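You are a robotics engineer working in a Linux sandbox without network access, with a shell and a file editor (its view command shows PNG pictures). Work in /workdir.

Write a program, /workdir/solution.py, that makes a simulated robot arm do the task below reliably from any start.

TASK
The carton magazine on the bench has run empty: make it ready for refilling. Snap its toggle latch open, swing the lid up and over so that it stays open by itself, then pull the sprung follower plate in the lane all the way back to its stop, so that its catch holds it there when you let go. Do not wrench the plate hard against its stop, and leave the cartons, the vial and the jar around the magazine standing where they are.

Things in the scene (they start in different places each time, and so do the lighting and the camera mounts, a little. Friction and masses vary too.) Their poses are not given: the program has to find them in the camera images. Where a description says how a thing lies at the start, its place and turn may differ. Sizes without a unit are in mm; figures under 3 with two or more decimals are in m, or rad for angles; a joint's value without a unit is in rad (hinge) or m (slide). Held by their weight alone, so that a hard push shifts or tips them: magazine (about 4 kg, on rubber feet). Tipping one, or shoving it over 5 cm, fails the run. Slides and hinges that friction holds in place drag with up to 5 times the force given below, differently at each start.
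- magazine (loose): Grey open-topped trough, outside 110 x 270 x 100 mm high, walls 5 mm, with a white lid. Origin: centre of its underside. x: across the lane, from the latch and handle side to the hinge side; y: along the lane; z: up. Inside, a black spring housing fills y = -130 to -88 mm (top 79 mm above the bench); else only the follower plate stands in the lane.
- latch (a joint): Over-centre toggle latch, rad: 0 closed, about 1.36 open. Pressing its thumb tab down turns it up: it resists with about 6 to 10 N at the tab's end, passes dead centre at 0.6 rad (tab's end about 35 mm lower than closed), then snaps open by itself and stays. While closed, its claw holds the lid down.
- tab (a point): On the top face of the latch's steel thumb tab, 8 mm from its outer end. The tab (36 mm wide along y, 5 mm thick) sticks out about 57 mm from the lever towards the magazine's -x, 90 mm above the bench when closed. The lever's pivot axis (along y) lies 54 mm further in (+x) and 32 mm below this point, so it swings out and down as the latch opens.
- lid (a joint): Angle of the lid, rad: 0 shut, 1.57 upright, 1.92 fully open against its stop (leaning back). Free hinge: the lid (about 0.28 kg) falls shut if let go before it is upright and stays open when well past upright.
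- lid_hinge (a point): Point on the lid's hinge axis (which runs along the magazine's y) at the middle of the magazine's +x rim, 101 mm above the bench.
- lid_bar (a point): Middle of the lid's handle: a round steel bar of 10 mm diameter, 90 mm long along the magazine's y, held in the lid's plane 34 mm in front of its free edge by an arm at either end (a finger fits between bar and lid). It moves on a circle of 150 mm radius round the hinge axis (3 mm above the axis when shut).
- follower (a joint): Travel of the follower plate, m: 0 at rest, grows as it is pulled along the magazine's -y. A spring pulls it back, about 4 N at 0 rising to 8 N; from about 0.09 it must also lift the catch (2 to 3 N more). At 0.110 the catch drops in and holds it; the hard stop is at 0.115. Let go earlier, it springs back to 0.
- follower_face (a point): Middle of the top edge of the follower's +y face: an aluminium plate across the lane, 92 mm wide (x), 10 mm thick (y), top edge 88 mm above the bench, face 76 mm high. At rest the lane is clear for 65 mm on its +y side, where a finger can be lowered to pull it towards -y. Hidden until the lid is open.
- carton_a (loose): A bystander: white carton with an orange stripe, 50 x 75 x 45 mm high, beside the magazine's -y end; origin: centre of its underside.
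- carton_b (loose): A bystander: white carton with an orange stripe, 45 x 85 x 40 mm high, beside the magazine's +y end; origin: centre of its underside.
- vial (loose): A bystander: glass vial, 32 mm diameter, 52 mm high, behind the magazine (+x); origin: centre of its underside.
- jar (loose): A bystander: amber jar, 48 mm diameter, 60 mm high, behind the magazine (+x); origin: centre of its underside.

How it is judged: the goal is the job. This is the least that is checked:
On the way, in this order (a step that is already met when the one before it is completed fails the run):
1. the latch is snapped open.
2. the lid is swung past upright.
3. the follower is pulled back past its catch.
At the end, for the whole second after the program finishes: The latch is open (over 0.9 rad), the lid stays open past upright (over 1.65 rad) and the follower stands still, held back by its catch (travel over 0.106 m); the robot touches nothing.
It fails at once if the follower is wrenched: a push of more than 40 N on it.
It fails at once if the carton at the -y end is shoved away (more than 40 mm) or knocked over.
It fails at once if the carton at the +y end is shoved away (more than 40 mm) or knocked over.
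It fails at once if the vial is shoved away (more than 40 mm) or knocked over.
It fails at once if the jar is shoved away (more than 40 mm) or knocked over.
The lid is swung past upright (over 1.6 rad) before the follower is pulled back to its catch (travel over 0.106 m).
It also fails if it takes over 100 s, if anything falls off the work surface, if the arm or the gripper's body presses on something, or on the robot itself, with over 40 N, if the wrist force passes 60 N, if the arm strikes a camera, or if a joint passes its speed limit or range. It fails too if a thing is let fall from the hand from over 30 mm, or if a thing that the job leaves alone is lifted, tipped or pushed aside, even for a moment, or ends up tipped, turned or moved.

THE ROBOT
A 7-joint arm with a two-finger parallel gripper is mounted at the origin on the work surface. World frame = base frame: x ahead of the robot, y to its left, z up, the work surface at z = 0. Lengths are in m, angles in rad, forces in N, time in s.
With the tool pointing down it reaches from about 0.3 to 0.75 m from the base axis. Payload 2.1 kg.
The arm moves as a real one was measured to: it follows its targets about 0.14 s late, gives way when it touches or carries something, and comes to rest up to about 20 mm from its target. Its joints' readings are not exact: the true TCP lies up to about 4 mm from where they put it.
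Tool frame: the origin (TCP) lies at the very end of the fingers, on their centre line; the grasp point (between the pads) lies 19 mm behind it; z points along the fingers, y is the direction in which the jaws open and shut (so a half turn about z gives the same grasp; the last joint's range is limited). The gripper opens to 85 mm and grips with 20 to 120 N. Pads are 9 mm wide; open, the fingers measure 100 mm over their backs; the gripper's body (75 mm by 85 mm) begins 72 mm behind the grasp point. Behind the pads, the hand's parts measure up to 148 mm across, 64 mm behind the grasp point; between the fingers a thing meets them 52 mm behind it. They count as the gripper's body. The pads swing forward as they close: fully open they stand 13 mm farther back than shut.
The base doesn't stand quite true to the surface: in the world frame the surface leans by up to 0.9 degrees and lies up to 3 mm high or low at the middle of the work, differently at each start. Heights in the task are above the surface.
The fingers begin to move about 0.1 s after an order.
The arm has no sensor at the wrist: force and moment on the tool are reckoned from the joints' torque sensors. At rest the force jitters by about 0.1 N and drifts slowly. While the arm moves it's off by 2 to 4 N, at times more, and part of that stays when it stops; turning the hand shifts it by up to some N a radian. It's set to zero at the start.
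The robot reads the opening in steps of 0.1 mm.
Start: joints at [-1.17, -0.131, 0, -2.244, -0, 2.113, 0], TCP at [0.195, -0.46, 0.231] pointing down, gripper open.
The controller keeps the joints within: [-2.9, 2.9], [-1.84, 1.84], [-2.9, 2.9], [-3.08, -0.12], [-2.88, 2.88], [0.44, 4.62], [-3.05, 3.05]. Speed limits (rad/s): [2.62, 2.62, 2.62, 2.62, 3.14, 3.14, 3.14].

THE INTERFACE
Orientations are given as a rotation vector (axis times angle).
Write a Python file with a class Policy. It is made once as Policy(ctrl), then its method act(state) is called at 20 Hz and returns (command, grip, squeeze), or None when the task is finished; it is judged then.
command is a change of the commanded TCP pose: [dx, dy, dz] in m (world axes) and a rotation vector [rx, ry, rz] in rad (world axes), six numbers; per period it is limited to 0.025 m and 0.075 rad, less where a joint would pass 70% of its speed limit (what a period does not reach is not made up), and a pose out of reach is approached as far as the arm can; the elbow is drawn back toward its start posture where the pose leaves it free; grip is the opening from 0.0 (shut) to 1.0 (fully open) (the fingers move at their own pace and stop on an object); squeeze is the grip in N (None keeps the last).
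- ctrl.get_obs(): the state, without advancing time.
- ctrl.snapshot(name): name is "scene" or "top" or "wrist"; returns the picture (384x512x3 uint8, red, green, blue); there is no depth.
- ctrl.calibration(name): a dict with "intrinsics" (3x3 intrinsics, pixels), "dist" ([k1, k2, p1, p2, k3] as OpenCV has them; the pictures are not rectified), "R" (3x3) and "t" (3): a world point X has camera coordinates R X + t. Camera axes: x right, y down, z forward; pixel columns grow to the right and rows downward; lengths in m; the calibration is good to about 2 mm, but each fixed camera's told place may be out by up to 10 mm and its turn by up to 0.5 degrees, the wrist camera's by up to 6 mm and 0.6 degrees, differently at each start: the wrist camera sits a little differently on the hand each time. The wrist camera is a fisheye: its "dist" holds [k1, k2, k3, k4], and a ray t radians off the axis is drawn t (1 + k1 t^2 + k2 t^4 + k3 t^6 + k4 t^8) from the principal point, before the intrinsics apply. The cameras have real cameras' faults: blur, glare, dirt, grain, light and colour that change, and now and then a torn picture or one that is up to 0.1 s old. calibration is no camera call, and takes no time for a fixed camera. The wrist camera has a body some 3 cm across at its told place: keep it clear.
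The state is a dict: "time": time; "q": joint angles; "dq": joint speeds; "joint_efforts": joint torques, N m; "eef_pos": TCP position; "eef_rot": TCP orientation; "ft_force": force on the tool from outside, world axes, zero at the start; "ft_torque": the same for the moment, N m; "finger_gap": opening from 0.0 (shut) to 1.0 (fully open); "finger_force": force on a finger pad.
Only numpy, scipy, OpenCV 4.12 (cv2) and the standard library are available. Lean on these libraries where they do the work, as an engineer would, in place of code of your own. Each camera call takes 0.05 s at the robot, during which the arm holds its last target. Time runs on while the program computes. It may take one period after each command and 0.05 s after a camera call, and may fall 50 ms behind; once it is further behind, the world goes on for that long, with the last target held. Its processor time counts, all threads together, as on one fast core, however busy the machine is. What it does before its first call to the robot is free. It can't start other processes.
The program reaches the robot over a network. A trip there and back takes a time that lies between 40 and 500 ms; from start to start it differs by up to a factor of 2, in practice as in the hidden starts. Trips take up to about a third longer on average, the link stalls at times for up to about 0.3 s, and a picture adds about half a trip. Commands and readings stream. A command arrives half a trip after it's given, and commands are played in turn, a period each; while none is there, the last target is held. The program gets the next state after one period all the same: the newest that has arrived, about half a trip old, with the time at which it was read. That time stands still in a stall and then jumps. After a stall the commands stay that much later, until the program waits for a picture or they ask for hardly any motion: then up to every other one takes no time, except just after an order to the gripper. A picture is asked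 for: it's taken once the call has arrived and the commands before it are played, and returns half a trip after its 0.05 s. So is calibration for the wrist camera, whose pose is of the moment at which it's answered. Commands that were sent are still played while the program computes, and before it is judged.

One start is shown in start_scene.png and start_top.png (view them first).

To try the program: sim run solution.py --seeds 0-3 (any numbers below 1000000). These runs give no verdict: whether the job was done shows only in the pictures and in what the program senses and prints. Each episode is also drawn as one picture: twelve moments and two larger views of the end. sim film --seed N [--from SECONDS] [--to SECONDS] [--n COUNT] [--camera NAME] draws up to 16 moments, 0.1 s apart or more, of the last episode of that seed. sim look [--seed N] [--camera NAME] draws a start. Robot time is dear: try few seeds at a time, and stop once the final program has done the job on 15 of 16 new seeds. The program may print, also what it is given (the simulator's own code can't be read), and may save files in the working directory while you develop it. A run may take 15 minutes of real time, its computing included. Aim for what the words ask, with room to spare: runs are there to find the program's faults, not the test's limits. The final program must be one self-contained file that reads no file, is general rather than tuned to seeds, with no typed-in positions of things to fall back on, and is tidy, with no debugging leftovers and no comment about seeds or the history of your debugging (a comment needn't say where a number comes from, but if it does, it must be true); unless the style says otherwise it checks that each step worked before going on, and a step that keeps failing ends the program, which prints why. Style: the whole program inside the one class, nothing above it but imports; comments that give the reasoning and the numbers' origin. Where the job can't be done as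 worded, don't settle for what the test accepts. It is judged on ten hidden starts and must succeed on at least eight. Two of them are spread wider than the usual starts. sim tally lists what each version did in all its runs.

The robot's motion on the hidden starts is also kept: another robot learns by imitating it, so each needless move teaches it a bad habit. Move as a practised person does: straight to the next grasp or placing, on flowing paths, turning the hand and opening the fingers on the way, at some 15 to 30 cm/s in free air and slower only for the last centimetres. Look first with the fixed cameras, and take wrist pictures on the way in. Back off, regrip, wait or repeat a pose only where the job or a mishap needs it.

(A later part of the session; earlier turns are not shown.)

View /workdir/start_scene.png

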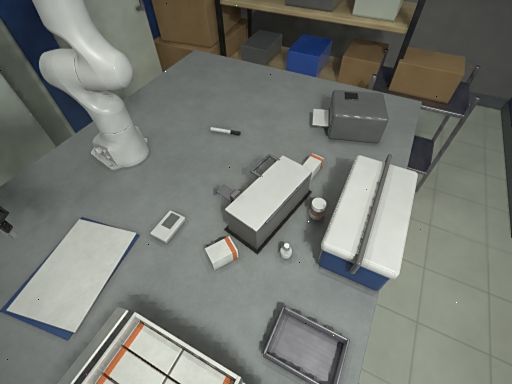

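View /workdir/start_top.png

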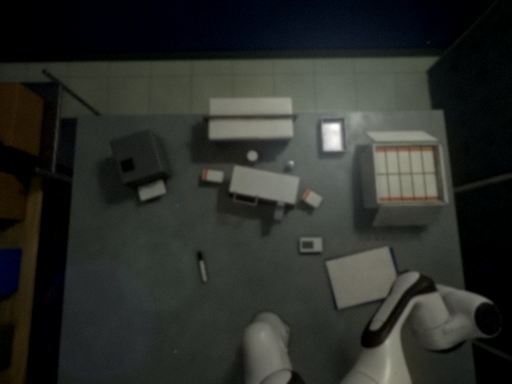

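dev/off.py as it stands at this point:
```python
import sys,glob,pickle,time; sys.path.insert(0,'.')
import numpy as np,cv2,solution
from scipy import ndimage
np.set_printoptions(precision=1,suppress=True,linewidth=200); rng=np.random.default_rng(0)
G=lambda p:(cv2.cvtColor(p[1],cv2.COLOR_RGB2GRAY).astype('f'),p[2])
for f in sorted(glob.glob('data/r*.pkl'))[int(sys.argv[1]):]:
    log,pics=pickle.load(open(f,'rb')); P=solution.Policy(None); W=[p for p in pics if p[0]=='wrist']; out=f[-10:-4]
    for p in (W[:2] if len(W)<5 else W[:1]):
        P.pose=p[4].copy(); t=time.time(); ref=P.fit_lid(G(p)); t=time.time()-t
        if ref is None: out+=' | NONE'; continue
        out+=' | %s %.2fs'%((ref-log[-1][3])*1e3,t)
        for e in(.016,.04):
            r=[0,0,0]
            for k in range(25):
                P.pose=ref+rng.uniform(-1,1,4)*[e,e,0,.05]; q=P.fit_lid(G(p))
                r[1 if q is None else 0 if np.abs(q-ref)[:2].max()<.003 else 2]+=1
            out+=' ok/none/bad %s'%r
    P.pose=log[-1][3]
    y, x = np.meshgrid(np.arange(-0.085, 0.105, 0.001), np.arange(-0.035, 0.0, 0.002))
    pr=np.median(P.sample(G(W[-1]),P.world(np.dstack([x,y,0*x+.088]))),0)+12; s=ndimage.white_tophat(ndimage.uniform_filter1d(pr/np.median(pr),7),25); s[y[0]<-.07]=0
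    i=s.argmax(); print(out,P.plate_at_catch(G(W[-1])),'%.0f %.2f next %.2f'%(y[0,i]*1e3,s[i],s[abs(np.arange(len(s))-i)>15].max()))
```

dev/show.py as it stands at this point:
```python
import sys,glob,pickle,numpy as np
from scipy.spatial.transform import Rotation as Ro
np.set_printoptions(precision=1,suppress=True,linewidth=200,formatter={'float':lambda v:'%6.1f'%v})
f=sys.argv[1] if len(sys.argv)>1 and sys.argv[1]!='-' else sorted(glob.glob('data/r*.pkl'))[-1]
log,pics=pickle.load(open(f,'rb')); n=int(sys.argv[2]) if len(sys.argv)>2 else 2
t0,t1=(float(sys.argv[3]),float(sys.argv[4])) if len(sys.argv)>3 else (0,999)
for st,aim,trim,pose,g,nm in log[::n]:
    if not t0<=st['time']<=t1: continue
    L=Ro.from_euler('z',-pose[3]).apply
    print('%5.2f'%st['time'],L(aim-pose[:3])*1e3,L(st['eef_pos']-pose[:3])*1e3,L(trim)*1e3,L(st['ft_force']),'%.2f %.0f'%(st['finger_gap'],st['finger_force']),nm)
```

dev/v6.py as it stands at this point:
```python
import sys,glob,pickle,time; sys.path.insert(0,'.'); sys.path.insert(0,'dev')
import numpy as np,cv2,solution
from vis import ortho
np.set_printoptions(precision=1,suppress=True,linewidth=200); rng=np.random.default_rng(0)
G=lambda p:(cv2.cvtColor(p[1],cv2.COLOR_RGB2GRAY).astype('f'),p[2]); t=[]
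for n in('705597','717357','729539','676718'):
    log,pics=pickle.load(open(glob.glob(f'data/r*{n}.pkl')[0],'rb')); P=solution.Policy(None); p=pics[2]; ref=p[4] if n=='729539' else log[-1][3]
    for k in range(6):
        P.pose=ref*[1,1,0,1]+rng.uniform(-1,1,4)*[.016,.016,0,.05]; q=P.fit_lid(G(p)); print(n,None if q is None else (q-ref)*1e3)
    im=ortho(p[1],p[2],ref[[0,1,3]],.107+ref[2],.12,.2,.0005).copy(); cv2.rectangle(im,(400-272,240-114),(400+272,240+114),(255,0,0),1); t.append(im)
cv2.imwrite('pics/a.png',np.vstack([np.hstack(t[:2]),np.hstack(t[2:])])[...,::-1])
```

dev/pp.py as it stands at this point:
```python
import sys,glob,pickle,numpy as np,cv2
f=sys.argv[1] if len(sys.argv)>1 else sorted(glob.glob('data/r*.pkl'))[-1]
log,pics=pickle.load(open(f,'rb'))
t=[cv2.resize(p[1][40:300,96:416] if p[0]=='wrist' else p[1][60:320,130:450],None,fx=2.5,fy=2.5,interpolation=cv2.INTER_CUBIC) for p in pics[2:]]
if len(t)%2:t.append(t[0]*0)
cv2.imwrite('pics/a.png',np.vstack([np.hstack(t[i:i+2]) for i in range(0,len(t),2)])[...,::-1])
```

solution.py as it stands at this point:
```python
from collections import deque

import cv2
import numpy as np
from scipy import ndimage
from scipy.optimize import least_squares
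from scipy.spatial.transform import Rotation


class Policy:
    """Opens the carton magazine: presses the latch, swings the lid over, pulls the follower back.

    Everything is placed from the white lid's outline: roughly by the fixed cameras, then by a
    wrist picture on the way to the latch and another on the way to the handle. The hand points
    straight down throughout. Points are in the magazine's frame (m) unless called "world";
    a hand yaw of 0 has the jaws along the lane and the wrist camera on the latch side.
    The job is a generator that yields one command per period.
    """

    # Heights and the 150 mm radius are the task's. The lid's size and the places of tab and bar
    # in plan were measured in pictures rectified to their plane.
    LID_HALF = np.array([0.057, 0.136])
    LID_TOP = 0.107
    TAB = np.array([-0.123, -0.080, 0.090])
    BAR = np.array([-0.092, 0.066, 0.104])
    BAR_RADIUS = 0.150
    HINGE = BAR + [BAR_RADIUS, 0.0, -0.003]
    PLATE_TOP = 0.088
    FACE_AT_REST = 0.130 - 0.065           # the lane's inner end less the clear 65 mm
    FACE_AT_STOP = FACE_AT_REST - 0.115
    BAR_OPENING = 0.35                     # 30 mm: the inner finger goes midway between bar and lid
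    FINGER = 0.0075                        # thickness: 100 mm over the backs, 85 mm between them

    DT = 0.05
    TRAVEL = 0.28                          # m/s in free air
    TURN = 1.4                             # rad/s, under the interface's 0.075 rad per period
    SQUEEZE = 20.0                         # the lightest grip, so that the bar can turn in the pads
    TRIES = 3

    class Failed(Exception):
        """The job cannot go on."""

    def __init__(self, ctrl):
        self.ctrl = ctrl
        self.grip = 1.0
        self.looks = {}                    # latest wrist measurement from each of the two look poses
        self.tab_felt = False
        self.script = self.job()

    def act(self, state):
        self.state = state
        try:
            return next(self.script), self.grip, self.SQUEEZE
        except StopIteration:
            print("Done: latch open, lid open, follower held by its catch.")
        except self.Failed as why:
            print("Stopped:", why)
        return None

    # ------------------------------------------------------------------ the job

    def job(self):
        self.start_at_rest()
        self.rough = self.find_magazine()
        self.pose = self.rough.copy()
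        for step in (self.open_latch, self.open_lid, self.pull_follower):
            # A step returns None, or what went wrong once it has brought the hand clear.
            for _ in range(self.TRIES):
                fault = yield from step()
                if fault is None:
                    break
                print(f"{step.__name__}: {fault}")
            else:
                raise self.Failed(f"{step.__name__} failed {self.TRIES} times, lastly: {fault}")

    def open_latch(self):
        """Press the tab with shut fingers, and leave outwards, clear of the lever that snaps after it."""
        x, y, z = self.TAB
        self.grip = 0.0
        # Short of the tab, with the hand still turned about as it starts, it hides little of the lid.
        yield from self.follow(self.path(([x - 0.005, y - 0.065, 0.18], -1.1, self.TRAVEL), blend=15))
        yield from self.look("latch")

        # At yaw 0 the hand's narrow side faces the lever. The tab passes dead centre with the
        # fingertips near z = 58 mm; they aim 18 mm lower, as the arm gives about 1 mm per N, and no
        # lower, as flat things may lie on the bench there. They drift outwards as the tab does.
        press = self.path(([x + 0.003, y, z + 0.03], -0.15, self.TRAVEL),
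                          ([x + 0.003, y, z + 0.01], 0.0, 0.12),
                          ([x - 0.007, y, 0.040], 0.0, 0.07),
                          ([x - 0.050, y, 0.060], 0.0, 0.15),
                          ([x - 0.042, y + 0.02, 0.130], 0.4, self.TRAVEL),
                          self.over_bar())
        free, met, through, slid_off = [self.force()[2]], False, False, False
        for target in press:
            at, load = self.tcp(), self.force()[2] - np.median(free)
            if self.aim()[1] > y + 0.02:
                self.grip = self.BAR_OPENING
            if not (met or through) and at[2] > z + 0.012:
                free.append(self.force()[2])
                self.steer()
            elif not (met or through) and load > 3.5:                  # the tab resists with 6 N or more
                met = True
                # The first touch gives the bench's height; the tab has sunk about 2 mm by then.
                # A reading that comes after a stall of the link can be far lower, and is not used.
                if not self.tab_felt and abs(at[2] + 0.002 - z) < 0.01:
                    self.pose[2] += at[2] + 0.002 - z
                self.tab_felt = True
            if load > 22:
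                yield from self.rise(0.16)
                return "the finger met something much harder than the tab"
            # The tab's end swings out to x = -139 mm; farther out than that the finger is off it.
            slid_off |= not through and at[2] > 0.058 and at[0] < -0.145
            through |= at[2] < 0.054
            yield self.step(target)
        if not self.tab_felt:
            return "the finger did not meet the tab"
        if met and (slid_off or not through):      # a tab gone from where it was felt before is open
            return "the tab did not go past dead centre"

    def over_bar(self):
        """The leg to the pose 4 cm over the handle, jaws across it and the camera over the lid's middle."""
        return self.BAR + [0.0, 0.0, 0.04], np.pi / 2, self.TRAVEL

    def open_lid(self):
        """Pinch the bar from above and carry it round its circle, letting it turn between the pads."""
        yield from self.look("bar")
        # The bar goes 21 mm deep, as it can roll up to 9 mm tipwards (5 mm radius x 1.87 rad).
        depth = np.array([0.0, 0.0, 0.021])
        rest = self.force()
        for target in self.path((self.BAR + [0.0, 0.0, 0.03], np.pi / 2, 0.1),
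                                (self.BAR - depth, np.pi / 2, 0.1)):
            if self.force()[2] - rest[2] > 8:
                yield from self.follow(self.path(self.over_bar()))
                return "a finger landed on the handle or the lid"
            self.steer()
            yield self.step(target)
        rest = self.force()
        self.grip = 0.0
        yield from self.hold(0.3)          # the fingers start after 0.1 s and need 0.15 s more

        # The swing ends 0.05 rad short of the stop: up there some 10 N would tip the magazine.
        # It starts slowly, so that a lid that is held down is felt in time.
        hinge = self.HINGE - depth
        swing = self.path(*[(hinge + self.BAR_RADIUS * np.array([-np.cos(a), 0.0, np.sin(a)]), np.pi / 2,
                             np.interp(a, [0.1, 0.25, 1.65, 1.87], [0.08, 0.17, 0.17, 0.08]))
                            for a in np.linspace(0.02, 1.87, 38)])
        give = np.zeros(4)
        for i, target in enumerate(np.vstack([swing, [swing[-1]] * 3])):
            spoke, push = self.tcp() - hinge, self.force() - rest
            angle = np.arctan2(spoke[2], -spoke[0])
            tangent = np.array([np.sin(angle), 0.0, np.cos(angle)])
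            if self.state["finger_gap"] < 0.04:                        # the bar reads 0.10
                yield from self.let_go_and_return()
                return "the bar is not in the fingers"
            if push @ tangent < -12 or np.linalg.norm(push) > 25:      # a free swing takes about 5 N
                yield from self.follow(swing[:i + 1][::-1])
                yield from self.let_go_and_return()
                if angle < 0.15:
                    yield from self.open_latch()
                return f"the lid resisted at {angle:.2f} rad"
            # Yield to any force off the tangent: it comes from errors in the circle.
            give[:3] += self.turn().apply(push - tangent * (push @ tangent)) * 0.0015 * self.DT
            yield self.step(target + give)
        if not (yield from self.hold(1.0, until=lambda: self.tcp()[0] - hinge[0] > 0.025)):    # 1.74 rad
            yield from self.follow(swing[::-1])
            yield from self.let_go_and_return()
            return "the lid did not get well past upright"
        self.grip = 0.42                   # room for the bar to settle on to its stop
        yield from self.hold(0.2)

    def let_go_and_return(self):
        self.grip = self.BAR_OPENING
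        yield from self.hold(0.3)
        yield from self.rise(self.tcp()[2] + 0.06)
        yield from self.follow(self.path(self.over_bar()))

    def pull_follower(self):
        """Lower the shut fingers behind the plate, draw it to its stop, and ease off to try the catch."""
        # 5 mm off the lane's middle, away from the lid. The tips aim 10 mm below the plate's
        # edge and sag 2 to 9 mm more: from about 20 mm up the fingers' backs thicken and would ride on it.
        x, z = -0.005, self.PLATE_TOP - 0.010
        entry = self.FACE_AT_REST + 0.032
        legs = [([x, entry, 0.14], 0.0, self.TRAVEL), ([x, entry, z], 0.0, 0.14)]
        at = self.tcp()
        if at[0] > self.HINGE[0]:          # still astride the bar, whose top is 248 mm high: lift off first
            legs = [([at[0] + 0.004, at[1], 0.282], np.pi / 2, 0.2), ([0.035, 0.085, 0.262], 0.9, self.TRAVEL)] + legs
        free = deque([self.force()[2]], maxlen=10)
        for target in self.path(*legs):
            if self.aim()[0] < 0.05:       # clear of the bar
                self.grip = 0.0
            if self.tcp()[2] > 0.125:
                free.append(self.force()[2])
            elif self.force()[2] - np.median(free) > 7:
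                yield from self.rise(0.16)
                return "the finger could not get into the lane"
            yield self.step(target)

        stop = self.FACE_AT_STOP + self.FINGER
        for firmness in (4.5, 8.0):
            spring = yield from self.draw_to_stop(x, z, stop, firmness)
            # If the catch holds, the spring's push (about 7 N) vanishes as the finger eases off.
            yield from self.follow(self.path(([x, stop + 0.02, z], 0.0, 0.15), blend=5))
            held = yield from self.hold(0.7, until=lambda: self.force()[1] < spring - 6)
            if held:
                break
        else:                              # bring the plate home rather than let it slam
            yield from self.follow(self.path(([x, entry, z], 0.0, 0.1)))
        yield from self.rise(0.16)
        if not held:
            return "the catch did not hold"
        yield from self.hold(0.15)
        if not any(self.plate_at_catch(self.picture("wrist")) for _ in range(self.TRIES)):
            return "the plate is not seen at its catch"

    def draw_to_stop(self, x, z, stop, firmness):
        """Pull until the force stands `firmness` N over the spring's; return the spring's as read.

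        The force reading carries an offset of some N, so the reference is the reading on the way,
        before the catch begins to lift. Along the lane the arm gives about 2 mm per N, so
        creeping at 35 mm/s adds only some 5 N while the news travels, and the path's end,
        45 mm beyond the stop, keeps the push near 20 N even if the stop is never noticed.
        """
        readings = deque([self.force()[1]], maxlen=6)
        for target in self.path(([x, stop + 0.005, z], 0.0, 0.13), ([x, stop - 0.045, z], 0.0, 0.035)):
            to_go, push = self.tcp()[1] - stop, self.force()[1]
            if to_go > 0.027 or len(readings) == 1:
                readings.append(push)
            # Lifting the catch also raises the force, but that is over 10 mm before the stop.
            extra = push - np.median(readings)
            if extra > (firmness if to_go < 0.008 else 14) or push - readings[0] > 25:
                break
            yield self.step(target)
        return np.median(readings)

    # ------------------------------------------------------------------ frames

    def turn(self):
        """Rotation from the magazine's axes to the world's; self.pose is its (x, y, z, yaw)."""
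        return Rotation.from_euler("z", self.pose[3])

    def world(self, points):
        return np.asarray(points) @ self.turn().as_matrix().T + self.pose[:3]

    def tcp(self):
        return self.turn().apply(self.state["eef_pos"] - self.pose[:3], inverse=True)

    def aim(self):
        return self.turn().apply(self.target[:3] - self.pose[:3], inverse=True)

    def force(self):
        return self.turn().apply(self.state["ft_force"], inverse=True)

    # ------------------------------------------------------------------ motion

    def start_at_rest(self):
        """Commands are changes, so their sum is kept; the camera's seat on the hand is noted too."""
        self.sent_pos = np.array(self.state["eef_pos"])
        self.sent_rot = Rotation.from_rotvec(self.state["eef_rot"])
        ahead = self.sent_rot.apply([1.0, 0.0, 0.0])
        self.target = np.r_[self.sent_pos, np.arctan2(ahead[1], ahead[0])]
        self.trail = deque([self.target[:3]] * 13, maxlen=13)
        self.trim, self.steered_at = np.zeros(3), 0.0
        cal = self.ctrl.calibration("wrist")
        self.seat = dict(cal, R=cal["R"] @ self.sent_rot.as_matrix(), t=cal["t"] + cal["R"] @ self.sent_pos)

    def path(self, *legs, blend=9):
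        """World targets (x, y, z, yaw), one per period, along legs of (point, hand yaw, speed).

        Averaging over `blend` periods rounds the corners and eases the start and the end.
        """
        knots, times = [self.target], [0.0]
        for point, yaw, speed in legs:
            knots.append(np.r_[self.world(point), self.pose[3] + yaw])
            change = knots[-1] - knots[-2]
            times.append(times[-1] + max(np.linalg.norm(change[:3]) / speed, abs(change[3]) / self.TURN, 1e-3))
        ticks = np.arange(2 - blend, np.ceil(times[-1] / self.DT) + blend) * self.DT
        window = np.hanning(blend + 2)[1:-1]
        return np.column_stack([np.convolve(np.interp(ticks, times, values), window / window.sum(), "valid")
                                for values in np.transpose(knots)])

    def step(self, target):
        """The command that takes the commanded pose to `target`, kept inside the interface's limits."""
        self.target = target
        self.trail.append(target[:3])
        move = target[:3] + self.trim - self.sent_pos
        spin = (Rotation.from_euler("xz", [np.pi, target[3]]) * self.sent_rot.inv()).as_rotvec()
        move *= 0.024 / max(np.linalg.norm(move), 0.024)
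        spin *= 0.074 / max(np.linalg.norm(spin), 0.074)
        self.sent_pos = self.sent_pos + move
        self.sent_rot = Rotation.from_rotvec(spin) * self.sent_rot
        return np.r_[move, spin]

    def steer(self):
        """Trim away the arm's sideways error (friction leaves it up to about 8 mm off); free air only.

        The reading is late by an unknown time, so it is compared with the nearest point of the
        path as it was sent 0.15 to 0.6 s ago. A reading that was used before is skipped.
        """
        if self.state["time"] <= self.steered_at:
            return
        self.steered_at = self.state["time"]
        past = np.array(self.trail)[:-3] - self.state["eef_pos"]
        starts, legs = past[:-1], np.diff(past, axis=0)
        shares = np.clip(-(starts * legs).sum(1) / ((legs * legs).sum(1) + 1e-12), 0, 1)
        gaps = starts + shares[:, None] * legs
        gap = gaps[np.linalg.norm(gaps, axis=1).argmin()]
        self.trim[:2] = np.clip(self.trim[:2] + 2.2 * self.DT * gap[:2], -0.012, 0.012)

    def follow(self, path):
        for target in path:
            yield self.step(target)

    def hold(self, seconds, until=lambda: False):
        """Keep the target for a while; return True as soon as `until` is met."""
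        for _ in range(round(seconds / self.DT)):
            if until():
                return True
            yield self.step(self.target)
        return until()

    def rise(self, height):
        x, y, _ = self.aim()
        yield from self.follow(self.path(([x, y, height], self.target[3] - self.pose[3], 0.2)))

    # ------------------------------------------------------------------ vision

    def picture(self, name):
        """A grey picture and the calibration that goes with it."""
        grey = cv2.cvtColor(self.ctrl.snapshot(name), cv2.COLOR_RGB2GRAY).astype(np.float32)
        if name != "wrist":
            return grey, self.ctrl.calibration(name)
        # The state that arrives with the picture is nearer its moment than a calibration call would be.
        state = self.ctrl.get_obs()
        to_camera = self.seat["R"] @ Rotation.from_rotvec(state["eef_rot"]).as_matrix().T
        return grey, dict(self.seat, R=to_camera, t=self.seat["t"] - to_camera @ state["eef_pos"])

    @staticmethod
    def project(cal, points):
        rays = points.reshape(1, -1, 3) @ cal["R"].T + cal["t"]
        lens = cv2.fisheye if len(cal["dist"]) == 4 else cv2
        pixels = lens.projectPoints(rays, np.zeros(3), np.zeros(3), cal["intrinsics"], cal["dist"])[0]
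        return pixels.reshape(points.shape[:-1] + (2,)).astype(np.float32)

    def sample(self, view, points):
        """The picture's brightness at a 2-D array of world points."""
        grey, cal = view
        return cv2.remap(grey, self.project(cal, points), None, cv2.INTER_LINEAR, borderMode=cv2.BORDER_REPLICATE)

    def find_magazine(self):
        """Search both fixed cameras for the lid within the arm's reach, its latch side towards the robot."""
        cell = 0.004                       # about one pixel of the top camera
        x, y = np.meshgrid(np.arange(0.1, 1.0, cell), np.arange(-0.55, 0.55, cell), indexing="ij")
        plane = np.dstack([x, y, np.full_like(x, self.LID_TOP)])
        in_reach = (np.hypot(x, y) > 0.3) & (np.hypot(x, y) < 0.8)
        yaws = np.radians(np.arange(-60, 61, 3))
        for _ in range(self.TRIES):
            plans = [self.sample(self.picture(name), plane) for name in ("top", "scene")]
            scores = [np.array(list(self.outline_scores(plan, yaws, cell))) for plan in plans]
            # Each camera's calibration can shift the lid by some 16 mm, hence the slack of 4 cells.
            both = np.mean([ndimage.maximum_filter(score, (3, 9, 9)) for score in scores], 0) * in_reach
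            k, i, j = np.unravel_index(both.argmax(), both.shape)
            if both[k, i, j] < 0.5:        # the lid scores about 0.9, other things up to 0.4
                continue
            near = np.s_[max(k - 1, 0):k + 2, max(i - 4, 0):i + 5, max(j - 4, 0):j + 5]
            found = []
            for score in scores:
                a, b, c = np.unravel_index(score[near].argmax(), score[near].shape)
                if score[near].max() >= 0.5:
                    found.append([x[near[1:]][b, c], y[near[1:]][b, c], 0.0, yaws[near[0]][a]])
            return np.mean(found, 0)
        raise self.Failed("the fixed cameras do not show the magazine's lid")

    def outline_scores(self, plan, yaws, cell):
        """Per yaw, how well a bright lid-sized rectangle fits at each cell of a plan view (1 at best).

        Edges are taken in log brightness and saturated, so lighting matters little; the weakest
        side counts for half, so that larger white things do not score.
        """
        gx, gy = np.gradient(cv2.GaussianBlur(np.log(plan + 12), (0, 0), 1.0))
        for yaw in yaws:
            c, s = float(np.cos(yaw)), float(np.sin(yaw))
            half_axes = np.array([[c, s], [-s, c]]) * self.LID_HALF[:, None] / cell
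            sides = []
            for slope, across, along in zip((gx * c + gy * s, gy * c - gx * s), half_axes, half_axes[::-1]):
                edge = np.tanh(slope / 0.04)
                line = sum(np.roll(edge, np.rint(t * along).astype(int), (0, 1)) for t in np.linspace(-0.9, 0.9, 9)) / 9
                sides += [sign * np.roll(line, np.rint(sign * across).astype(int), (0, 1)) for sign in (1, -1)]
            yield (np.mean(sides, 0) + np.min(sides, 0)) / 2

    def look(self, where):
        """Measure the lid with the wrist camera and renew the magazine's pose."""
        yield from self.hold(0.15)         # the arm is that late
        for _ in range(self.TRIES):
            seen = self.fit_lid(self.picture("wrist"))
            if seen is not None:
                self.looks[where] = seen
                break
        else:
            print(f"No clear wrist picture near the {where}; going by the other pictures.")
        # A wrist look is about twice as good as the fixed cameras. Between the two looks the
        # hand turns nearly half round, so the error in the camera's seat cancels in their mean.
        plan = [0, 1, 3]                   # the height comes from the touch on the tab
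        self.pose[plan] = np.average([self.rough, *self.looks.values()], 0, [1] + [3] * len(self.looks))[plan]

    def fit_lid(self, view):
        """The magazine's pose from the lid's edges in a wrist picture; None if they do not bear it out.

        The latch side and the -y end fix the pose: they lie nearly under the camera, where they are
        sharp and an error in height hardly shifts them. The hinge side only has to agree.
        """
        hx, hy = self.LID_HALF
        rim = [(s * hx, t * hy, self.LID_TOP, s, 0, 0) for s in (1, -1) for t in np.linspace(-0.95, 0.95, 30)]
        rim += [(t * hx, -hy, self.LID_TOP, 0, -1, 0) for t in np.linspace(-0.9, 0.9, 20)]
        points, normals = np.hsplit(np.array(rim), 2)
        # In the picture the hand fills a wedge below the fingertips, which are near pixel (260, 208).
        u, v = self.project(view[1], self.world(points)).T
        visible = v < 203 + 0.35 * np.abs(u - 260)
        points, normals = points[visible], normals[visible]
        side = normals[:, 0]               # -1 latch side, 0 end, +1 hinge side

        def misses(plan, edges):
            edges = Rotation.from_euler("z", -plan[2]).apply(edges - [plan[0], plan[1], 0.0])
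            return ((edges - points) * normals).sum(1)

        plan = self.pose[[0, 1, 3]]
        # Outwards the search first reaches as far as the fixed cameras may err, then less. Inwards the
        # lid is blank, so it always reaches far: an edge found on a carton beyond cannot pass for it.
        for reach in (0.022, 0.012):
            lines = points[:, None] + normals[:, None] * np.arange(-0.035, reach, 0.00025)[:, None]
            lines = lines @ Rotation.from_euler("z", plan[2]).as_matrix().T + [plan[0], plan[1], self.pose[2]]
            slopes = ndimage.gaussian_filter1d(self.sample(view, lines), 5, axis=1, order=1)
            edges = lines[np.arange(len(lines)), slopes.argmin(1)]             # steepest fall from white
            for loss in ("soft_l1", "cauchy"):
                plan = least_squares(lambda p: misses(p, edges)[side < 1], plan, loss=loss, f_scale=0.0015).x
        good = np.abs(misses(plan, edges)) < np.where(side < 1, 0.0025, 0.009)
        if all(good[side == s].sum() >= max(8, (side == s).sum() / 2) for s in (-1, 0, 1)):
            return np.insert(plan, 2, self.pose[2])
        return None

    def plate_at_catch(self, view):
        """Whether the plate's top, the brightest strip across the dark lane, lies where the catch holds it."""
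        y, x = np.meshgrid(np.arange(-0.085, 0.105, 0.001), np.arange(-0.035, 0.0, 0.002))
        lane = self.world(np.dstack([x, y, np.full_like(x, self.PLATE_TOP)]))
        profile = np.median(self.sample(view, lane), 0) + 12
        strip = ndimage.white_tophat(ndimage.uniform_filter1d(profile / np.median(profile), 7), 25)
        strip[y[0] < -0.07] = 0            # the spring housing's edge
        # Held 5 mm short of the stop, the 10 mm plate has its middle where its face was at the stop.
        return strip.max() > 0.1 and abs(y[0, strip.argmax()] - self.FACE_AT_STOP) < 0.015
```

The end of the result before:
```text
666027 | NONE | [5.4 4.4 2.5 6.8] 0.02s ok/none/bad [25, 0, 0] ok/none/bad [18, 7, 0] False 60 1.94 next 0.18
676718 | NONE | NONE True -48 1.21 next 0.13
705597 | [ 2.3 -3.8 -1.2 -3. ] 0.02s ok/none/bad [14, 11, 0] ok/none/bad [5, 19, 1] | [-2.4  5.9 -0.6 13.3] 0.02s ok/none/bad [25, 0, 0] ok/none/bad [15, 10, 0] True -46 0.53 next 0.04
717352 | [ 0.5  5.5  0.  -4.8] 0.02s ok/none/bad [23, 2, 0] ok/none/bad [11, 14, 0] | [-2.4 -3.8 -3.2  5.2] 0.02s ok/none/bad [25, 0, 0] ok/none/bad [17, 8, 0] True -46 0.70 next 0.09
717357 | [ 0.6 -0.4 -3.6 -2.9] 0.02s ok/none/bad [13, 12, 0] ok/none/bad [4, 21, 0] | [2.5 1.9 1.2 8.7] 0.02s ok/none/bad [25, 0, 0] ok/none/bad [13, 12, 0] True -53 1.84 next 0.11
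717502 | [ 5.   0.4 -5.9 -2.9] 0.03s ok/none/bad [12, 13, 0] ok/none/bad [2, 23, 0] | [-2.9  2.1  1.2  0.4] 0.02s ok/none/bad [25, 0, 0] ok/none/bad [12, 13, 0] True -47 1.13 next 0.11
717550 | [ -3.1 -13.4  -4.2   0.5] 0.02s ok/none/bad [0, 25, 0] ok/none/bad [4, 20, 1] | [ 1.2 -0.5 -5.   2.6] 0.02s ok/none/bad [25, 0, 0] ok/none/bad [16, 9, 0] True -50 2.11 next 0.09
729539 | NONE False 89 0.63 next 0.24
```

```bash
cd /workdir; cat > dev/v7.py <<'E'
import sys,glob,pickle,time; sys.path.insert(0,'.')
import numpy as np,cv2
src=open('solution.py').read().replace("        good = np.abs(misses","        self.dbg=(edges,side,misses(plan,edges))\n        good = np.abs(misses"); ns={}; exec(src,ns)
G=lambda p:(cv2.cvtColor(p[1],cv2.COLOR_RGB2GRAY).astype('f'),p[2]); t=[]
for n,k in(('666027',2),('676718',2),('676718',3),('717550',2),('729539',2),('717502',2)):
    log,pics=pickle.load(open(glob.glob(f'data/r*{n}.pkl')[0],'rb')); P=ns['Policy'](None); p=pics[k]; P.pose=p[4].copy(); q=P.fit_lid(G(p)); e,s,m=P.dbg
    print(n,q,[(int((abs(m[s==a])<(.0025 if a<1 else .009)).sum()),int((s==a).sum())) for a in(-1,0,1)])
    im=cv2.resize(p[1],None,fx=3,fy=3,interpolation=cv2.INTER_CUBIC)
    for (u,v),mm in zip(P.project(p[2],e),m): cv2.circle(im,(int(u*3+1),int(v*3+1)),2,(0,255,0) if abs(mm)<.0025 else (255,0,0),-1)
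    U=np.arange(100,420); cv2.polylines(im,[(np.c_[U,203+.35*abs(U-260)]*3).astype(np.int32)],0,(255,255,0))
    x0=640 if k==2 else 380; t.append(im[200:800,x0:x0+600])
cv2.imwrite('pics/a.png',np.vstack([np.hstack(t[:3]),np.hstack(t[3:])])[...,::-1])
E
python dev/v7.py
```

View /workdir/pics/a.png

```text
666027 None [(6, 30), (0, 0), (0, 29)]
676718 None [(8, 30), (0, 0), (12, 30)]
676718 None [(9, 24), (16, 20), (22, 28)]
717550 [ 0.5876665  -0.07979573  0.         -0.21229895] [(27, 30), (15, 16), (29, 30)]
729539 None [(25, 30), (7, 7), (29, 29)]
717502 [ 0.54364485 -0.05461725  0.          0.18425019] [(26, 30), (9, 9), (29, 29)]
```

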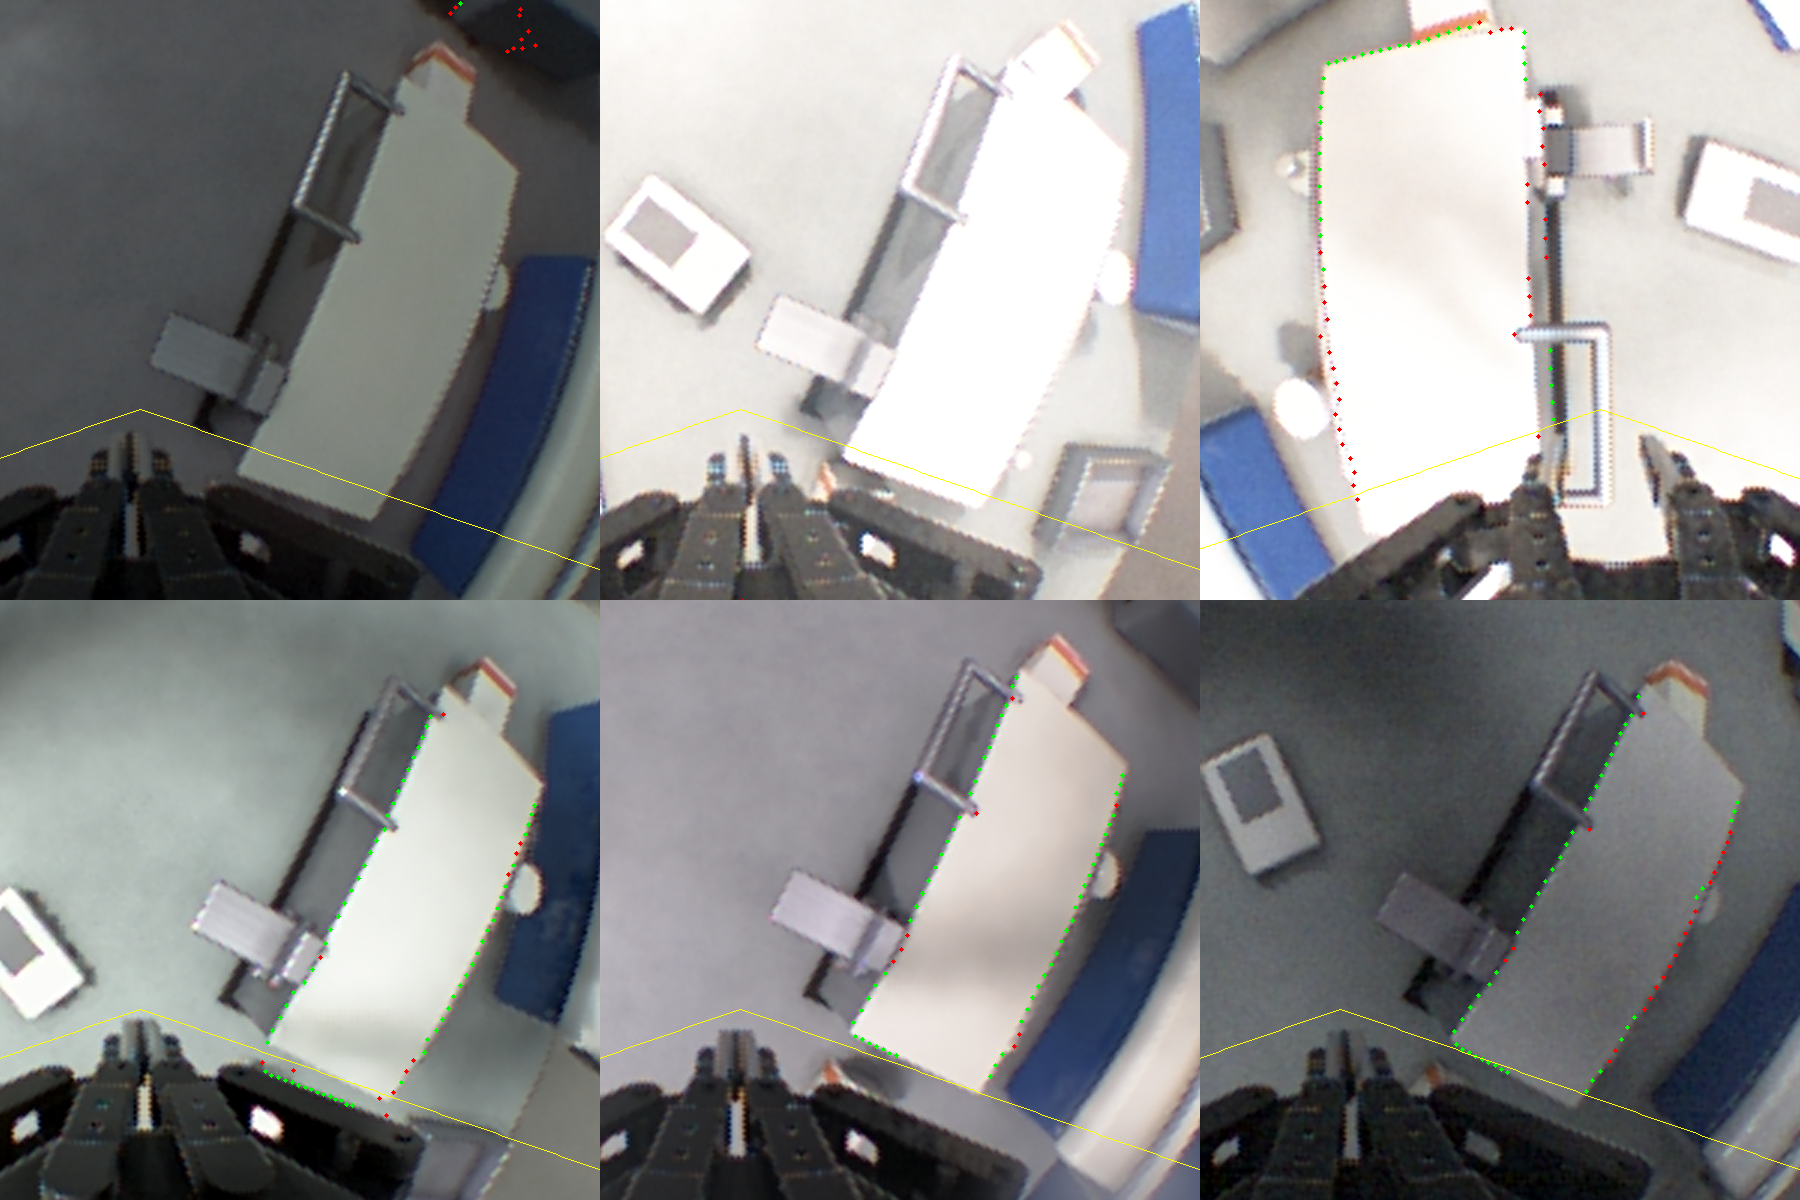

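```bash
cd /workdir; python - <<'E'
s=open('solution.py').read()
def rep(a,b):
    global s
    assert s.count(a)==1,a
    s=s.replace(a,b)
rep('''        # In the picture the hand fills a wedge below the fingertips, which are near pixel (260, 208).
        u, v = self.project(view[1], self.world(points)).T
        visible = v < 203 + 0.35 * np.abs(u - 260)
        points, normals = points[visible], normals[visible]
''','''
        def in_view(world_points):         # the hand fills a wedge below its tips, near pixel (260, 208)
            u, v = np.moveaxis(self.project(view[1], world_points), -1, 0)
            return v < 208 + 0.38 * np.abs(u - 260)

        visible = in_view(self.world(points))
        points, normals = points[visible], normals[visible]
''')
rep('''            slopes = ndimage.gaussian_filter1d(self.sample(view, lines), 5, axis=1, order=1)
            edges = lines[np.arange(len(lines)), slopes.argmin(1)]             # steepest fall from white
''','''            fall = -ndimage.gaussian_filter1d(self.sample(view, lines), 5, axis=1, order=1) * in_view(lines)
            # The edge is the first clear fall from white; the black foot farther out may give a steeper one.
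            peaks = (fall == ndimage.maximum_filter1d(fall, 25, axis=1)) & (fall > 0.4 * fall.max(1, keepdims=True))
            edges = lines[np.arange(len(lines)), peaks.argmax(1)]
''')
rep("[x - 0.005, y - 0.065, 0.18], -1.1","[x - 0.01, y - 0.095, 0.18], -1.15")
open('solution.py','w').write(s)
E
python dev/off.py 0;  python dev/v7.py
```

```text
666027 | [ 3.8 68.1 -0.  -6.2] 0.05s ok/none/bad [0, 25, 0] ok/none/bad [0, 25, 0] | [5.5 4.4 2.5 6.1] 0.03s ok/none/bad [25, 0, 0] ok/none/bad [14, 11, 0] False 60 1.94 next 0.18
676718 | [ 1.8 -4.2 -4.1  2.8] 0.04s ok/none/bad [19, 6, 0] ok/none/bad [7, 14, 4] | [-0.   5.   0.6  9.5] 0.03s ok/none/bad [25, 0, 0] ok/none/bad [16, 9, 0] True -48 1.21 next 0.13
705597 | [ 2.3 -3.7 -1.2 -2.2] 0.03s ok/none/bad [21, 4, 0] ok/none/bad [9, 14, 2] | [-2.3  5.9 -0.6 13.8] 0.03s ok/none/bad [25, 0, 0] ok/none/bad [12, 12, 1] True -46 0.53 next 0.04
717352 | [ 0.6  5.6  0.  -4. ] 0.03s ok/none/bad [25, 0, 0] ok/none/bad [12, 13, 0] | [-2.3 -3.7 -3.2  5.9] 0.02s ok/none/bad [25, 0, 0] ok/none/bad [14, 5, 6] True -46 0.70 next 0.09
717357 | [ 0.6 -0.4 -3.6 -3. ] 0.03s ok/none/bad [24, 1, 0] ok/none/bad [11, 9, 5] | [2.6 2.  1.2 8.3] 0.03s ok/none/bad [25, 0, 0] ok/none/bad [15, 8, 2] True -53 1.84 next 0.11
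717502 | [ 5.   0.4 -5.9 -2.5] 0.04s ok/none/bad [23, 2, 0] ok/none/bad [8, 15, 2] | [-2.9  2.2  1.2  1.3] 0.02s ok/none/bad [25, 0, 0] ok/none/bad [10, 13, 2] True -47 1.13 next 0.11
717550 | [-0.   1.6 -4.2 -3.8] 0.03s ok/none/bad [25, 0, 0] ok/none/bad [8, 17, 0] | [ 1.3 -0.6 -5.   3.9] 0.03s ok/none/bad [25, 0, 0] ok/none/bad [16, 9, 0] True -50 2.11 next 0.09
729539 | [-2.9 23.1 -2.6  8.1] 0.03s ok/none/bad [25, 0, 0] ok/none/bad [9, 14, 2] False 89 0.63 next 0.24
666027 [ 0.59320995  0.15787821 -0.         -0.10807774] [(20, 30), (10, 20), (26, 30)]
676718 [ 0.55899878 -0.14399045  0.         -0.2783373 ] [(24, 30), (20, 20), (30, 30)]
676718 [ 0.55720684 -0.13475934  0.00461992 -0.2716444 ] [(19, 25), (17, 20), (29, 30)]
717550 [ 0.59076372 -0.06474156  0.         -0.21658474] [(25, 30), (20, 20), (30, 30)]
729539 [0.60585222 0.00525272 0.         0.08024667] [(25, 30), (20, 20), (30, 30)]
717502 [ 0.54362764 -0.05461327  0.          0.18466372] [(26, 30), (20, 20), (30, 30)]
```

```bash
cd /workdir; python - <<'E'
s=open('solution.py').read()
def rep(a,b):
    global s
    assert s.count(a)==1,a
    s=s.replace(a,b)
rep('''            edges = lines[np.arange(len(lines)), peaks.argmax(1)]
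''','''            first = np.arange(len(lines)), peaks.argmax(1)
            edges, contrast = lines[first], fall[first]
''')
rep('''        if all(good[side == s]''','''        good &= contrast > 0.15 * np.percentile(contrast, 75)                  # not mere grain
        if all(good[side == s]''')
open('solution.py','w').write(s)
s=open('dev/faults.py').read()
s=s[s.index("Logged=Policy"):].replace("[0,-.04,0] if where=='latch' else [-.03,0,0]","[0,0,0] if where=='latch' else [-.014,0,0]")
open('dev/faults_tail.py','w').write(s)
E
python dev/off.py 0; cat solution.py dev/wrap.py dev/faults_tail.py > dev/faults.py; sim run dev/faults.py --seeds 8; python dev/show.py - 3 6.5 60 | cut -c1-150
```

```text
666027 | NONE | [5.5 4.4 2.5 6.1] 0.02s ok/none/bad [25, 0, 0] ok/none/bad [15, 10, 0] False 60 1.94 next 0.18
676718 | [ 1.8 -4.2 -4.1  2.8] 0.03s ok/none/bad [18, 7, 0] ok/none/bad [7, 18, 0] | [-0.   5.   0.6  9.5] 0.02s ok/none/bad [25, 0, 0] ok/none/bad [12, 13, 0] True -48 1.21 next 0.13
705597 | [ 2.3 -3.7 -1.2 -2.2] 0.03s ok/none/bad [20, 5, 0] ok/none/bad [11, 14, 0] | [-2.3  5.9 -0.6 13.8] 0.02s ok/none/bad [25, 0, 0] ok/none/bad [16, 9, 0] True -46 0.53 next 0.04
717352 | [ 0.6  5.6  0.  -4. ] 0.03s ok/none/bad [25, 0, 0] ok/none/bad [8, 17, 0] | [-2.3 -3.7 -3.2  5.9] 0.02s ok/none/bad [25, 0, 0] ok/none/bad [17, 8, 0] True -46 0.70 next 0.09
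717357 | [ 0.6 -0.4 -3.6 -3. ] 0.02s ok/none/bad [25, 0, 0] ok/none/bad [9, 16, 0] | [2.6 2.  1.2 8.3] 0.02s ok/none/bad [25, 0, 0] ok/none/bad [15, 10, 0] True -53 1.84 next 0.11
717502 | [ 5.   0.4 -5.9 -2.5] 0.03s ok/none/bad [19, 6, 0] ok/none/bad [9, 16, 0] | [-2.9  2.2  1.2  1.3] 0.02s ok/none/bad [25, 0, 0] ok/none/bad [16, 9, 0] True -47 1.13 next 0.11
717550 | [-0.   1.6 -4.2 -3.8] 0.03s ok/none/bad [25, 0, 0] ok/none/bad [6, 19, 0] | [ 1.3 -0.6 -5.   3.9] 0.02s ok/none/bad [25, 0, 0] ok/none/bad [17, 8, 0] True -50 2.11 next 0.09
729539 | [-2.9 23.1 -2.6  8.1] 0.03s ok/none/bad [25, 0, 0] ok/none/bad [10, 15, 0] False 89 0.63 next 0.24
seed 8: ran (20.71 s, 0.23 s of it while the program computed)
  peaks (forces smoothed over 0.04 s; joint_speed as a share of its limit): {'wrist_N': 24.19, 'joint_speed': 0.38}
  printed:
    open_latch: the tab did not go past dead centre
    open_latch: the finger met something much harder than the tab
    open_latch: the tab did not go past dead centre
    Stopped: open_latch failed 3 times, lastly: the tab did not go past dead centre
    /workdir/data/r921760364.pkl
    [612.    0.    0.   52.4] {'latch': array([606. ,   7.3,   3.1,  75.4])} 3.0910422517578113
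seed 8 drawn, picture: /workdir/pics/film_18_8.png
1 run
 6.53 [-131.5   -2.2  133.3] [-155.7  -61.2  114.8] [  -1.3   -4.5    0.0] [   3.9    0.2   -0.5] 0.16 0 open_latch
 6.67 [-118.4   20.4  135.8] [-147.6  -39.1  129.1] [  -1.3   -4.5    0.0] [   5.0    1.8    1.1] 0.35 0 open_latch
 6.83 [-105.4   42.9  138.3] [-138.2  -14.6  133.5] [  -1.3   -4.5    0.0] [   5.0    2.2   -0.5] 0.35 0 open_latch
 6.97 [ -95.3   60.3  140.3] [-128.0    7.0  136.2] [  -1.3   -4.5    0.0] [   4.5    3.2    0.1] 0.35 0 open_latch
 7.12 [ -92.1   65.8  140.9] [-116.1   28.8  138.4] [  -1.3   -4.5    0.0] [   4.6    3.4    0.5] 0.35 0 open_latch
 7.28 [ -92.0   66.0  140.9] [-103.9   50.5  140.0] [  -1.3   -4.5    0.0] [   4.9    4.5   -0.1] 0.35 0 open_latch/follow
 7.43 [ -92.2   64.7  141.1] [ -97.0   61.5  139.7] [  -1.3   -4.5    0.0] [   5.2    5.2    0.5] 0.35 0 open_latch/follow
 7.58 [ -93.2   58.7  142.1] [ -95.4   63.1  138.8] [  -1.3   -4.5    0.0] [   4.8    5.2    0.8] 0.28 0 open_latch/follow
 7.72 [ -95.4   46.1  144.1] [ -95.5   61.1  138.6] [  -1.3   -4.5    0.0] [   4.5    6.7    0.4] 0.02 0 open_latch/follow
 7.87 [ -98.3   28.8  146.9] [ -95.5   55.4  138.5] [  -1.3   -4.5    0.0] [   5.7    6.3   -0.2] 0.00 0 open_latch/follow
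 8.03 [-101.5   10.2  150.0] [ -96.0   43.7  138.2] [  -1.3   -4.5    0.0] [   5.5    5.3   -0.4] 0.00 0 open_latch/follow
 8.18 [-104.7   -8.4  153.0] [ -96.8   28.1  138.1] [  -1.3   -4.5    0.0] [   5.8    5.0   -0.2] 0.00 0 open_latch/follow
 8.33 [-107.8  -27.0  156.0] [ -98.4    9.7  139.0] [  -1.3   -4.5    0.0] [   7.0    4.2   -0.1] 0.00 0 open_latch/follow
 8.47 [-111.0  -45.6  159.0] [-100.6   -7.8  141.7] [  -1.3   -4.5    0.0] [   4.9    4.6   -0.0] 0.00 0 open_latch/follow
 8.62 [-114.2  -64.2  162.0] [-103.6  -26.8  145.5] [  -1.3   -4.5    0.0] [   5.7    2.4    0.1] 0.00 0 open_latch/follow
 8.78 [-117.3  -82.8  165.0] [-107.4  -46.7  149.0] [  -1.3   -4.5    0.0] [   5.3    2.6   -0.0] 0.00 0 open_latch/follow
 8.93 [-120.5 -101.4  168.1] [-110.9  -64.1  151.8] [  -1.3   -4.5    0.0] [   5.3    2.4   -0.1] 0.00 0 open_latch/follow
 9.07 [-123.6 -120.0  171.1] [-114.4  -82.5  154.8] [  -1.3   -4.5    0.0] [   3.7    0.7    0.4] 0.00 0 open_latch/follow
 9.22 [-126.8 -138.6  174.1] [-117.4 -100.0  157.6] [  -1.3   -4.5    0.0] [   4.0    1.1   -0.5] 0.00 0 open_latch/follow
 9.38 [-129.7 -155.7  176.9] [-121.4 -120.4  161.5] [  -1.3   -4.5    0.0] [   3.3    1.6   -0.3] 0.00 0 open_latch/follow
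 9.53 [-131.8 -168.0  178.9] [-125.0 -137.6  165.2] [  -1.3   -4.5    0.0] [   1.6    1.9   -0.6] 0.00 0 open_latch/follow
 9.68 [-132.8 -173.8  179.8] [-128.9 -154.8  169.4] [  -1.3   -4.5    0.0] [   1.7    0.3    0.2] 0.00 0 open_latch/follow
 9.82 [-133.0 -175.0  180.0] [-132.2 -168.3  173.0] [  -1.3   -4.5    0.0] [   1.5    2.1   -0.1] 0.00 0 open_latch/follow
 9.98 [-133.0 -175.0  180.0] [-134.1 -175.7  175.2] [  -1.3   -4.5    0.0] [   0.4    0.8   -0.4] 0.00 0 open_latch/look/look/hold
10.40 [-132.1 -175.9  179.5] [-133.7 -178.8  175.8] [  -1.0   -4.1    0.0] [   0.2    1.2   -0.3] 0.00 0 open_latch
10.55 [-131.1 -167.6  174.4] [-133.7 -178.8  175.8] [  -0.5   -3.4    0.0] [   0.2    1.2   -0.2] 0.00 0 open_latch
10.70 [-128.8 -149.5  163.1] [-133.6 -178.6  175.8] [  -0.0   -2.6    0.0] [  -0.0    0.6   -0.5] 0.00 0 open_latch
10.85 [-126.2 -129.1  150.5] [-131.7 -173.4  175.0] [   0.2   -2.0    0.0] [   0.2   -1.5    0.2] 0.00 0 open_latch
10.98 [-123.6 -108.8  137.9] [-130.5 -160.6  169.5] [   0.2   -1.8    0.0] [   1.6   -0.6    1.0] 0.00 0 open_latch
11.02 [-121.3  -90.3  124.7] [-129.9 -156.4  167.3] [   0.3   -1.8    0.0] [   2.0   -0.9    1.4] 0.00 0 open_latch
11.30 [-120.3  -81.1  109.7] [-125.4 -118.5  143.9] [   0.3   -1.8    0.0] [   3.0    0.1   -0.4] 0.00 0 open_latch
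11.46 [-121.0  -80.0   95.7] [-124.7 -111.2  138.7] [   0.6   -1.8    0.0] [   2.7   -1.8    0.0] 0.00 0 open_latch
11.60 [-122.5  -80.0   84.7] [-122.9 -100.0  131.4] [   0.8   -1.7    0.0] [   3.4   -0.5    1.0] 0.00 0 open_latch
11.75 [-124.3  -80.0   74.4] [-121.5  -85.8  118.0] [   1.0   -1.5    0.0] [   3.2    0.6    0.3] 0.00 0 open_latch
11.90 [-126.0  -80.0   64.0] [-121.8  -80.4  102.2] [   1.4   -1.3    0.0] [   4.2    1.1    0.2] 0.00 0 open_latch
12.05 [-127.7  -80.0   53.7] [-122.7  -79.9   88.7] [   1.4   -1.3    0.0] [   4.0    0.6    0.3] 0.00 0 open_latch
12.21 [-131.6  -80.0   45.6] [-123.6  -79.5   77.5] [   1.4   -1.3    0.0] [   4.9    1.3    1.5] 0.00 0 open_latch
12.35 [-144.5  -80.0   47.2] [-125.3  -79.6   72.0] [   1.4   -1.3    0.0] [   1.5    0.4   11.6] -0.00 5 open_latch
12.50 [-162.1  -79.1   58.4] [-125.4  -79.7   71.2] [   1.4   -1.3    0.0] [  -1.9    0.9   19.8] -0.00 9 open_latch
12.66 [-166.1  -77.8   65.8] [-125.7  -79.8   70.6] [   1.4   -1.3    0.0] [  -1.5    2.5   24.4] -0.00 11 open_latch/rise/follow
12.78 [-166.1  -77.8   78.0] [-126.1  -79.9   70.7] [   1.4   -1.3    0.0] [   5.3    3.3   18.4] -0.00 9 open_latch/rise/follow
12.94 [-166.1  -77.8  104.7] [-127.4  -79.8   71.5] [   1.4   -1.3    0.0] [  11.9    1.5    6.0] -0.00 3 open_latch/rise/follow
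13.11 [-166.1  -77.8  134.1] [-147.9  -79.0   63.8] [   1.4   -1.3    0.0] [   4.7    1.3   -0.8] 0.00 0 open_latch/rise/follow
13.26 [-166.1  -77.8  154.6] [-157.4  -78.7   63.1] [   1.4   -1.3    0.0] [   5.7    0.3   -3.1] 0.00 0 open_latch/rise/follow
13.40 [-166.1  -77.8  159.9] [-159.3  -78.6   79.3] [   1.4   -1.3    0.0] [   4.1    1.3   -3.1] 0.00 0 open_latch/rise/follow
13.55 [-166.0  -78.0  160.0] [-159.1  -79.1  110.5] [   1.4   -1.3    0.0] [   4.6    1.2   -0.4] 0.00 0 open_latch/follow
13.69 [-165.2  -80.3  160.5] [-159.0  -79.5  139.8] [   1.4   -1.3    0.0] [   4.7    0.9   -1.2] 0.00 0 open_latch/follow
13.85 [-162.7  -87.8  162.0] [-160.4  -79.4  156.3] [   1.4   -1.3    0.0] [   4.7    0.9   -0.5] 0.00 0 open_latch/follow
14.01 [-158.1 -101.2  164.8] [-161.0  -79.4  157.8] [   1.4   -1.3    0.0] [   5.3    1.1   -1.9] 0.00 0 open_latch/follow
14.14 [-152.5 -117.7  168.2] [-161.5  -80.8  157.8] [   1.4   -1.3    0.0] [   4.8    1.1   -1.2] 0.00 0 open_latch/follow
14.31 [-146.7 -134.9  171.7] [-162.2  -85.4  158.3] [   1.4   -1.3    0.0] [   4.6    2.8   -0.9] 0.00 0 open_latch/follow
14.46 [-141.0 -151.5  175.2] [-160.7  -95.0  161.9] [   1.4   -1.3    0.0] [   3.2    2.5   -1.0] 0.00 0 open_latch/follow
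14.60 [-136.4 -164.9  177.9] [-156.9 -109.3  166.7] [   1.4   -1.3    0.0] [   2.9    2.2   -0.9] 0.00 0 open_latch/follow
14.75 [-133.8 -172.5  179.5] [-151.4 -126.6  170.8] [   1.4   -1.3    0.0] [   1.9    1.8   -0.6] 0.00 0 open_latch/follow
14.90 [-133.1 -174.8  180.0] [-145.4 -143.6  173.7] [   1.4   -1.3    0.0] [   0.6    1.4   -0.3] 0.00 0 open_latch/follow
15.05 [-133.0 -175.0  180.0] [-139.9 -158.3  175.8] [   1.4   -1.3    0.0] [   0.4    1.0   -0.6] 0.00 0 open_latch/follow
15.21 [-133.0 -175.0  180.0] [-135.6 -168.7  176.9] [   1.4   -1.3    0.0] [   0.8    1.3   -0.5] 0.00 0 open_latch/look/look/hold
15.68 [-132.8 -172.3  178.6] [-132.9 -172.6  177.0] [   1.2   -1.2    0.0] [   0.0    1.7   -1.3] 0.00 0 open_latch
15.82 [-131.2 -160.6  171.2] [-132.9 -172.6  177.0] [   1.0   -1.4    0.0] [   0.3    1.7   -1.0] 0.00 0 open_latch
15.97 [-128.5 -141.4  159.0] [-132.8 -172.3  176.8] [   1.0   -1.2    0.0] [  -0.1    1.1   -1.0] 0.00 0 open_latch
16.12 [-125.8 -121.6  146.4] [-131.7 -167.2  174.4] [   1.0   -1.0    0.0] [   0.2   -1.7    0.8] 0.00 0 open_latch
16.27 [-123.0 -101.8  133.8] [-129.4 -150.0  164.9] [   0.9   -1.0    0.0] [   2.0   -1.0   -0.4] 0.00 0 open_latch
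16.43 [-120.8  -85.9  120.1] [-125.9 -128.2  151.4] [   0.7   -1.1    0.0] [   1.9   -1.3    0.1] 0.00 0 open_latch
16.58 [-120.3  -80.3  104.9] [-123.1 -105.9  137.0] [   0.5   -1.2    0.0] [   2.5    0.5    0.1] 0.00 0 open_latch
16.73 [-121.4  -80.0   92.0] [-121.3  -89.0  123.9] [   0.4   -1.3    0.0] [   3.2    1.1    0.0] 0.00 0 open_latch
16.88 [-123.1  -80.0   81.4] [-121.0  -80.9  110.7] [   0.5   -1.4    0.0] [   3.9    1.0    0.4] 0.00 0 open_latch
17.03 [-124.8  -80.0   71.1] [-122.2  -79.6   96.0] [   0.8   -1.5    0.0] [   4.1    0.4    0.9] 0.00 0 open_latch
17.18 [-126.5  -80.0   60.7] [-123.1  -79.0   84.8] [   0.8   -1.5    0.0] [   4.0    0.4    1.2] 0.00 0 open_latch
17.32 [-128.4  -80.0   50.5] [-124.1  -78.5   75.4] [   0.8   -1.5    0.0] [   1.2   -0.2    7.1] -0.00 3 open_latch
17.48 [-134.5  -80.0   44.8] [-125.4  -78.8   71.5] [   0.8   -1.5    0.0] [  -1.1    2.0   15.9] -0.00 8 open_latch
17.60 [-150.4  -80.0   49.7] [-125.5  -78.9   71.0] [   0.8   -1.5    0.0] [  -3.0    2.9   20.8] -0.00 10 open_latch
17.78 [-165.9  -77.9   64.4] [-125.9  -79.0   70.6] [   0.8   -1.5    0.0] [  -1.3    3.5   21.8] -0.00 11 open_latch
17.92 [-168.8  -70.4   93.0] [-126.1  -79.1   70.6] [   0.8   -1.5    0.0] [   4.3    3.5   19.0] -0.00 9 open_latch
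18.08 [-162.9  -57.3  121.4] [-127.1  -79.0   71.5] [   0.8   -1.5    0.0] [  12.6    1.3    5.9] -0.00 3 open_latch
18.22 [-152.0  -37.6  132.2] [-143.5  -78.2   69.6] [   0.8   -1.5    0.0] [   6.1   -0.5   -1.8] 0.00 0 open_latch
18.38 [-139.0  -15.1  135.0] [-157.2  -72.9   84.9] [   0.8   -1.5    0.0] [   4.7    0.1   -2.9] 0.00 0 open_latch
18.53 [-125.9    7.5  137.5] [-154.3  -59.4  112.8] [   0.8   -1.5    0.0] [   4.6    0.3   -0.2] 0.11 0 open_latch
18.68 [-112.8   30.1  140.0] [-145.8  -37.5  130.3] [   0.8   -1.5    0.0] [   5.1    2.0   -0.3] 0.35 0 open_latch
18.83 [-100.4   51.5  142.4] [-136.5  -12.8  135.8] [   0.8   -1.5    0.0] [   4.5    2.8    0.0] 0.35 0 open_latch
18.98 [ -93.2   63.9  143.8] [-126.5   10.4  139.2] [   0.8   -1.5    0.0] [   4.6    2.8    0.2] 0.35 0 open_latch
19.12 [ -92.0   66.0  144.0] [-115.7   30.2  141.4] [   0.8   -1.5    0.0] [   5.6    2.1   -0.8] 0.35 0 open_latch
```

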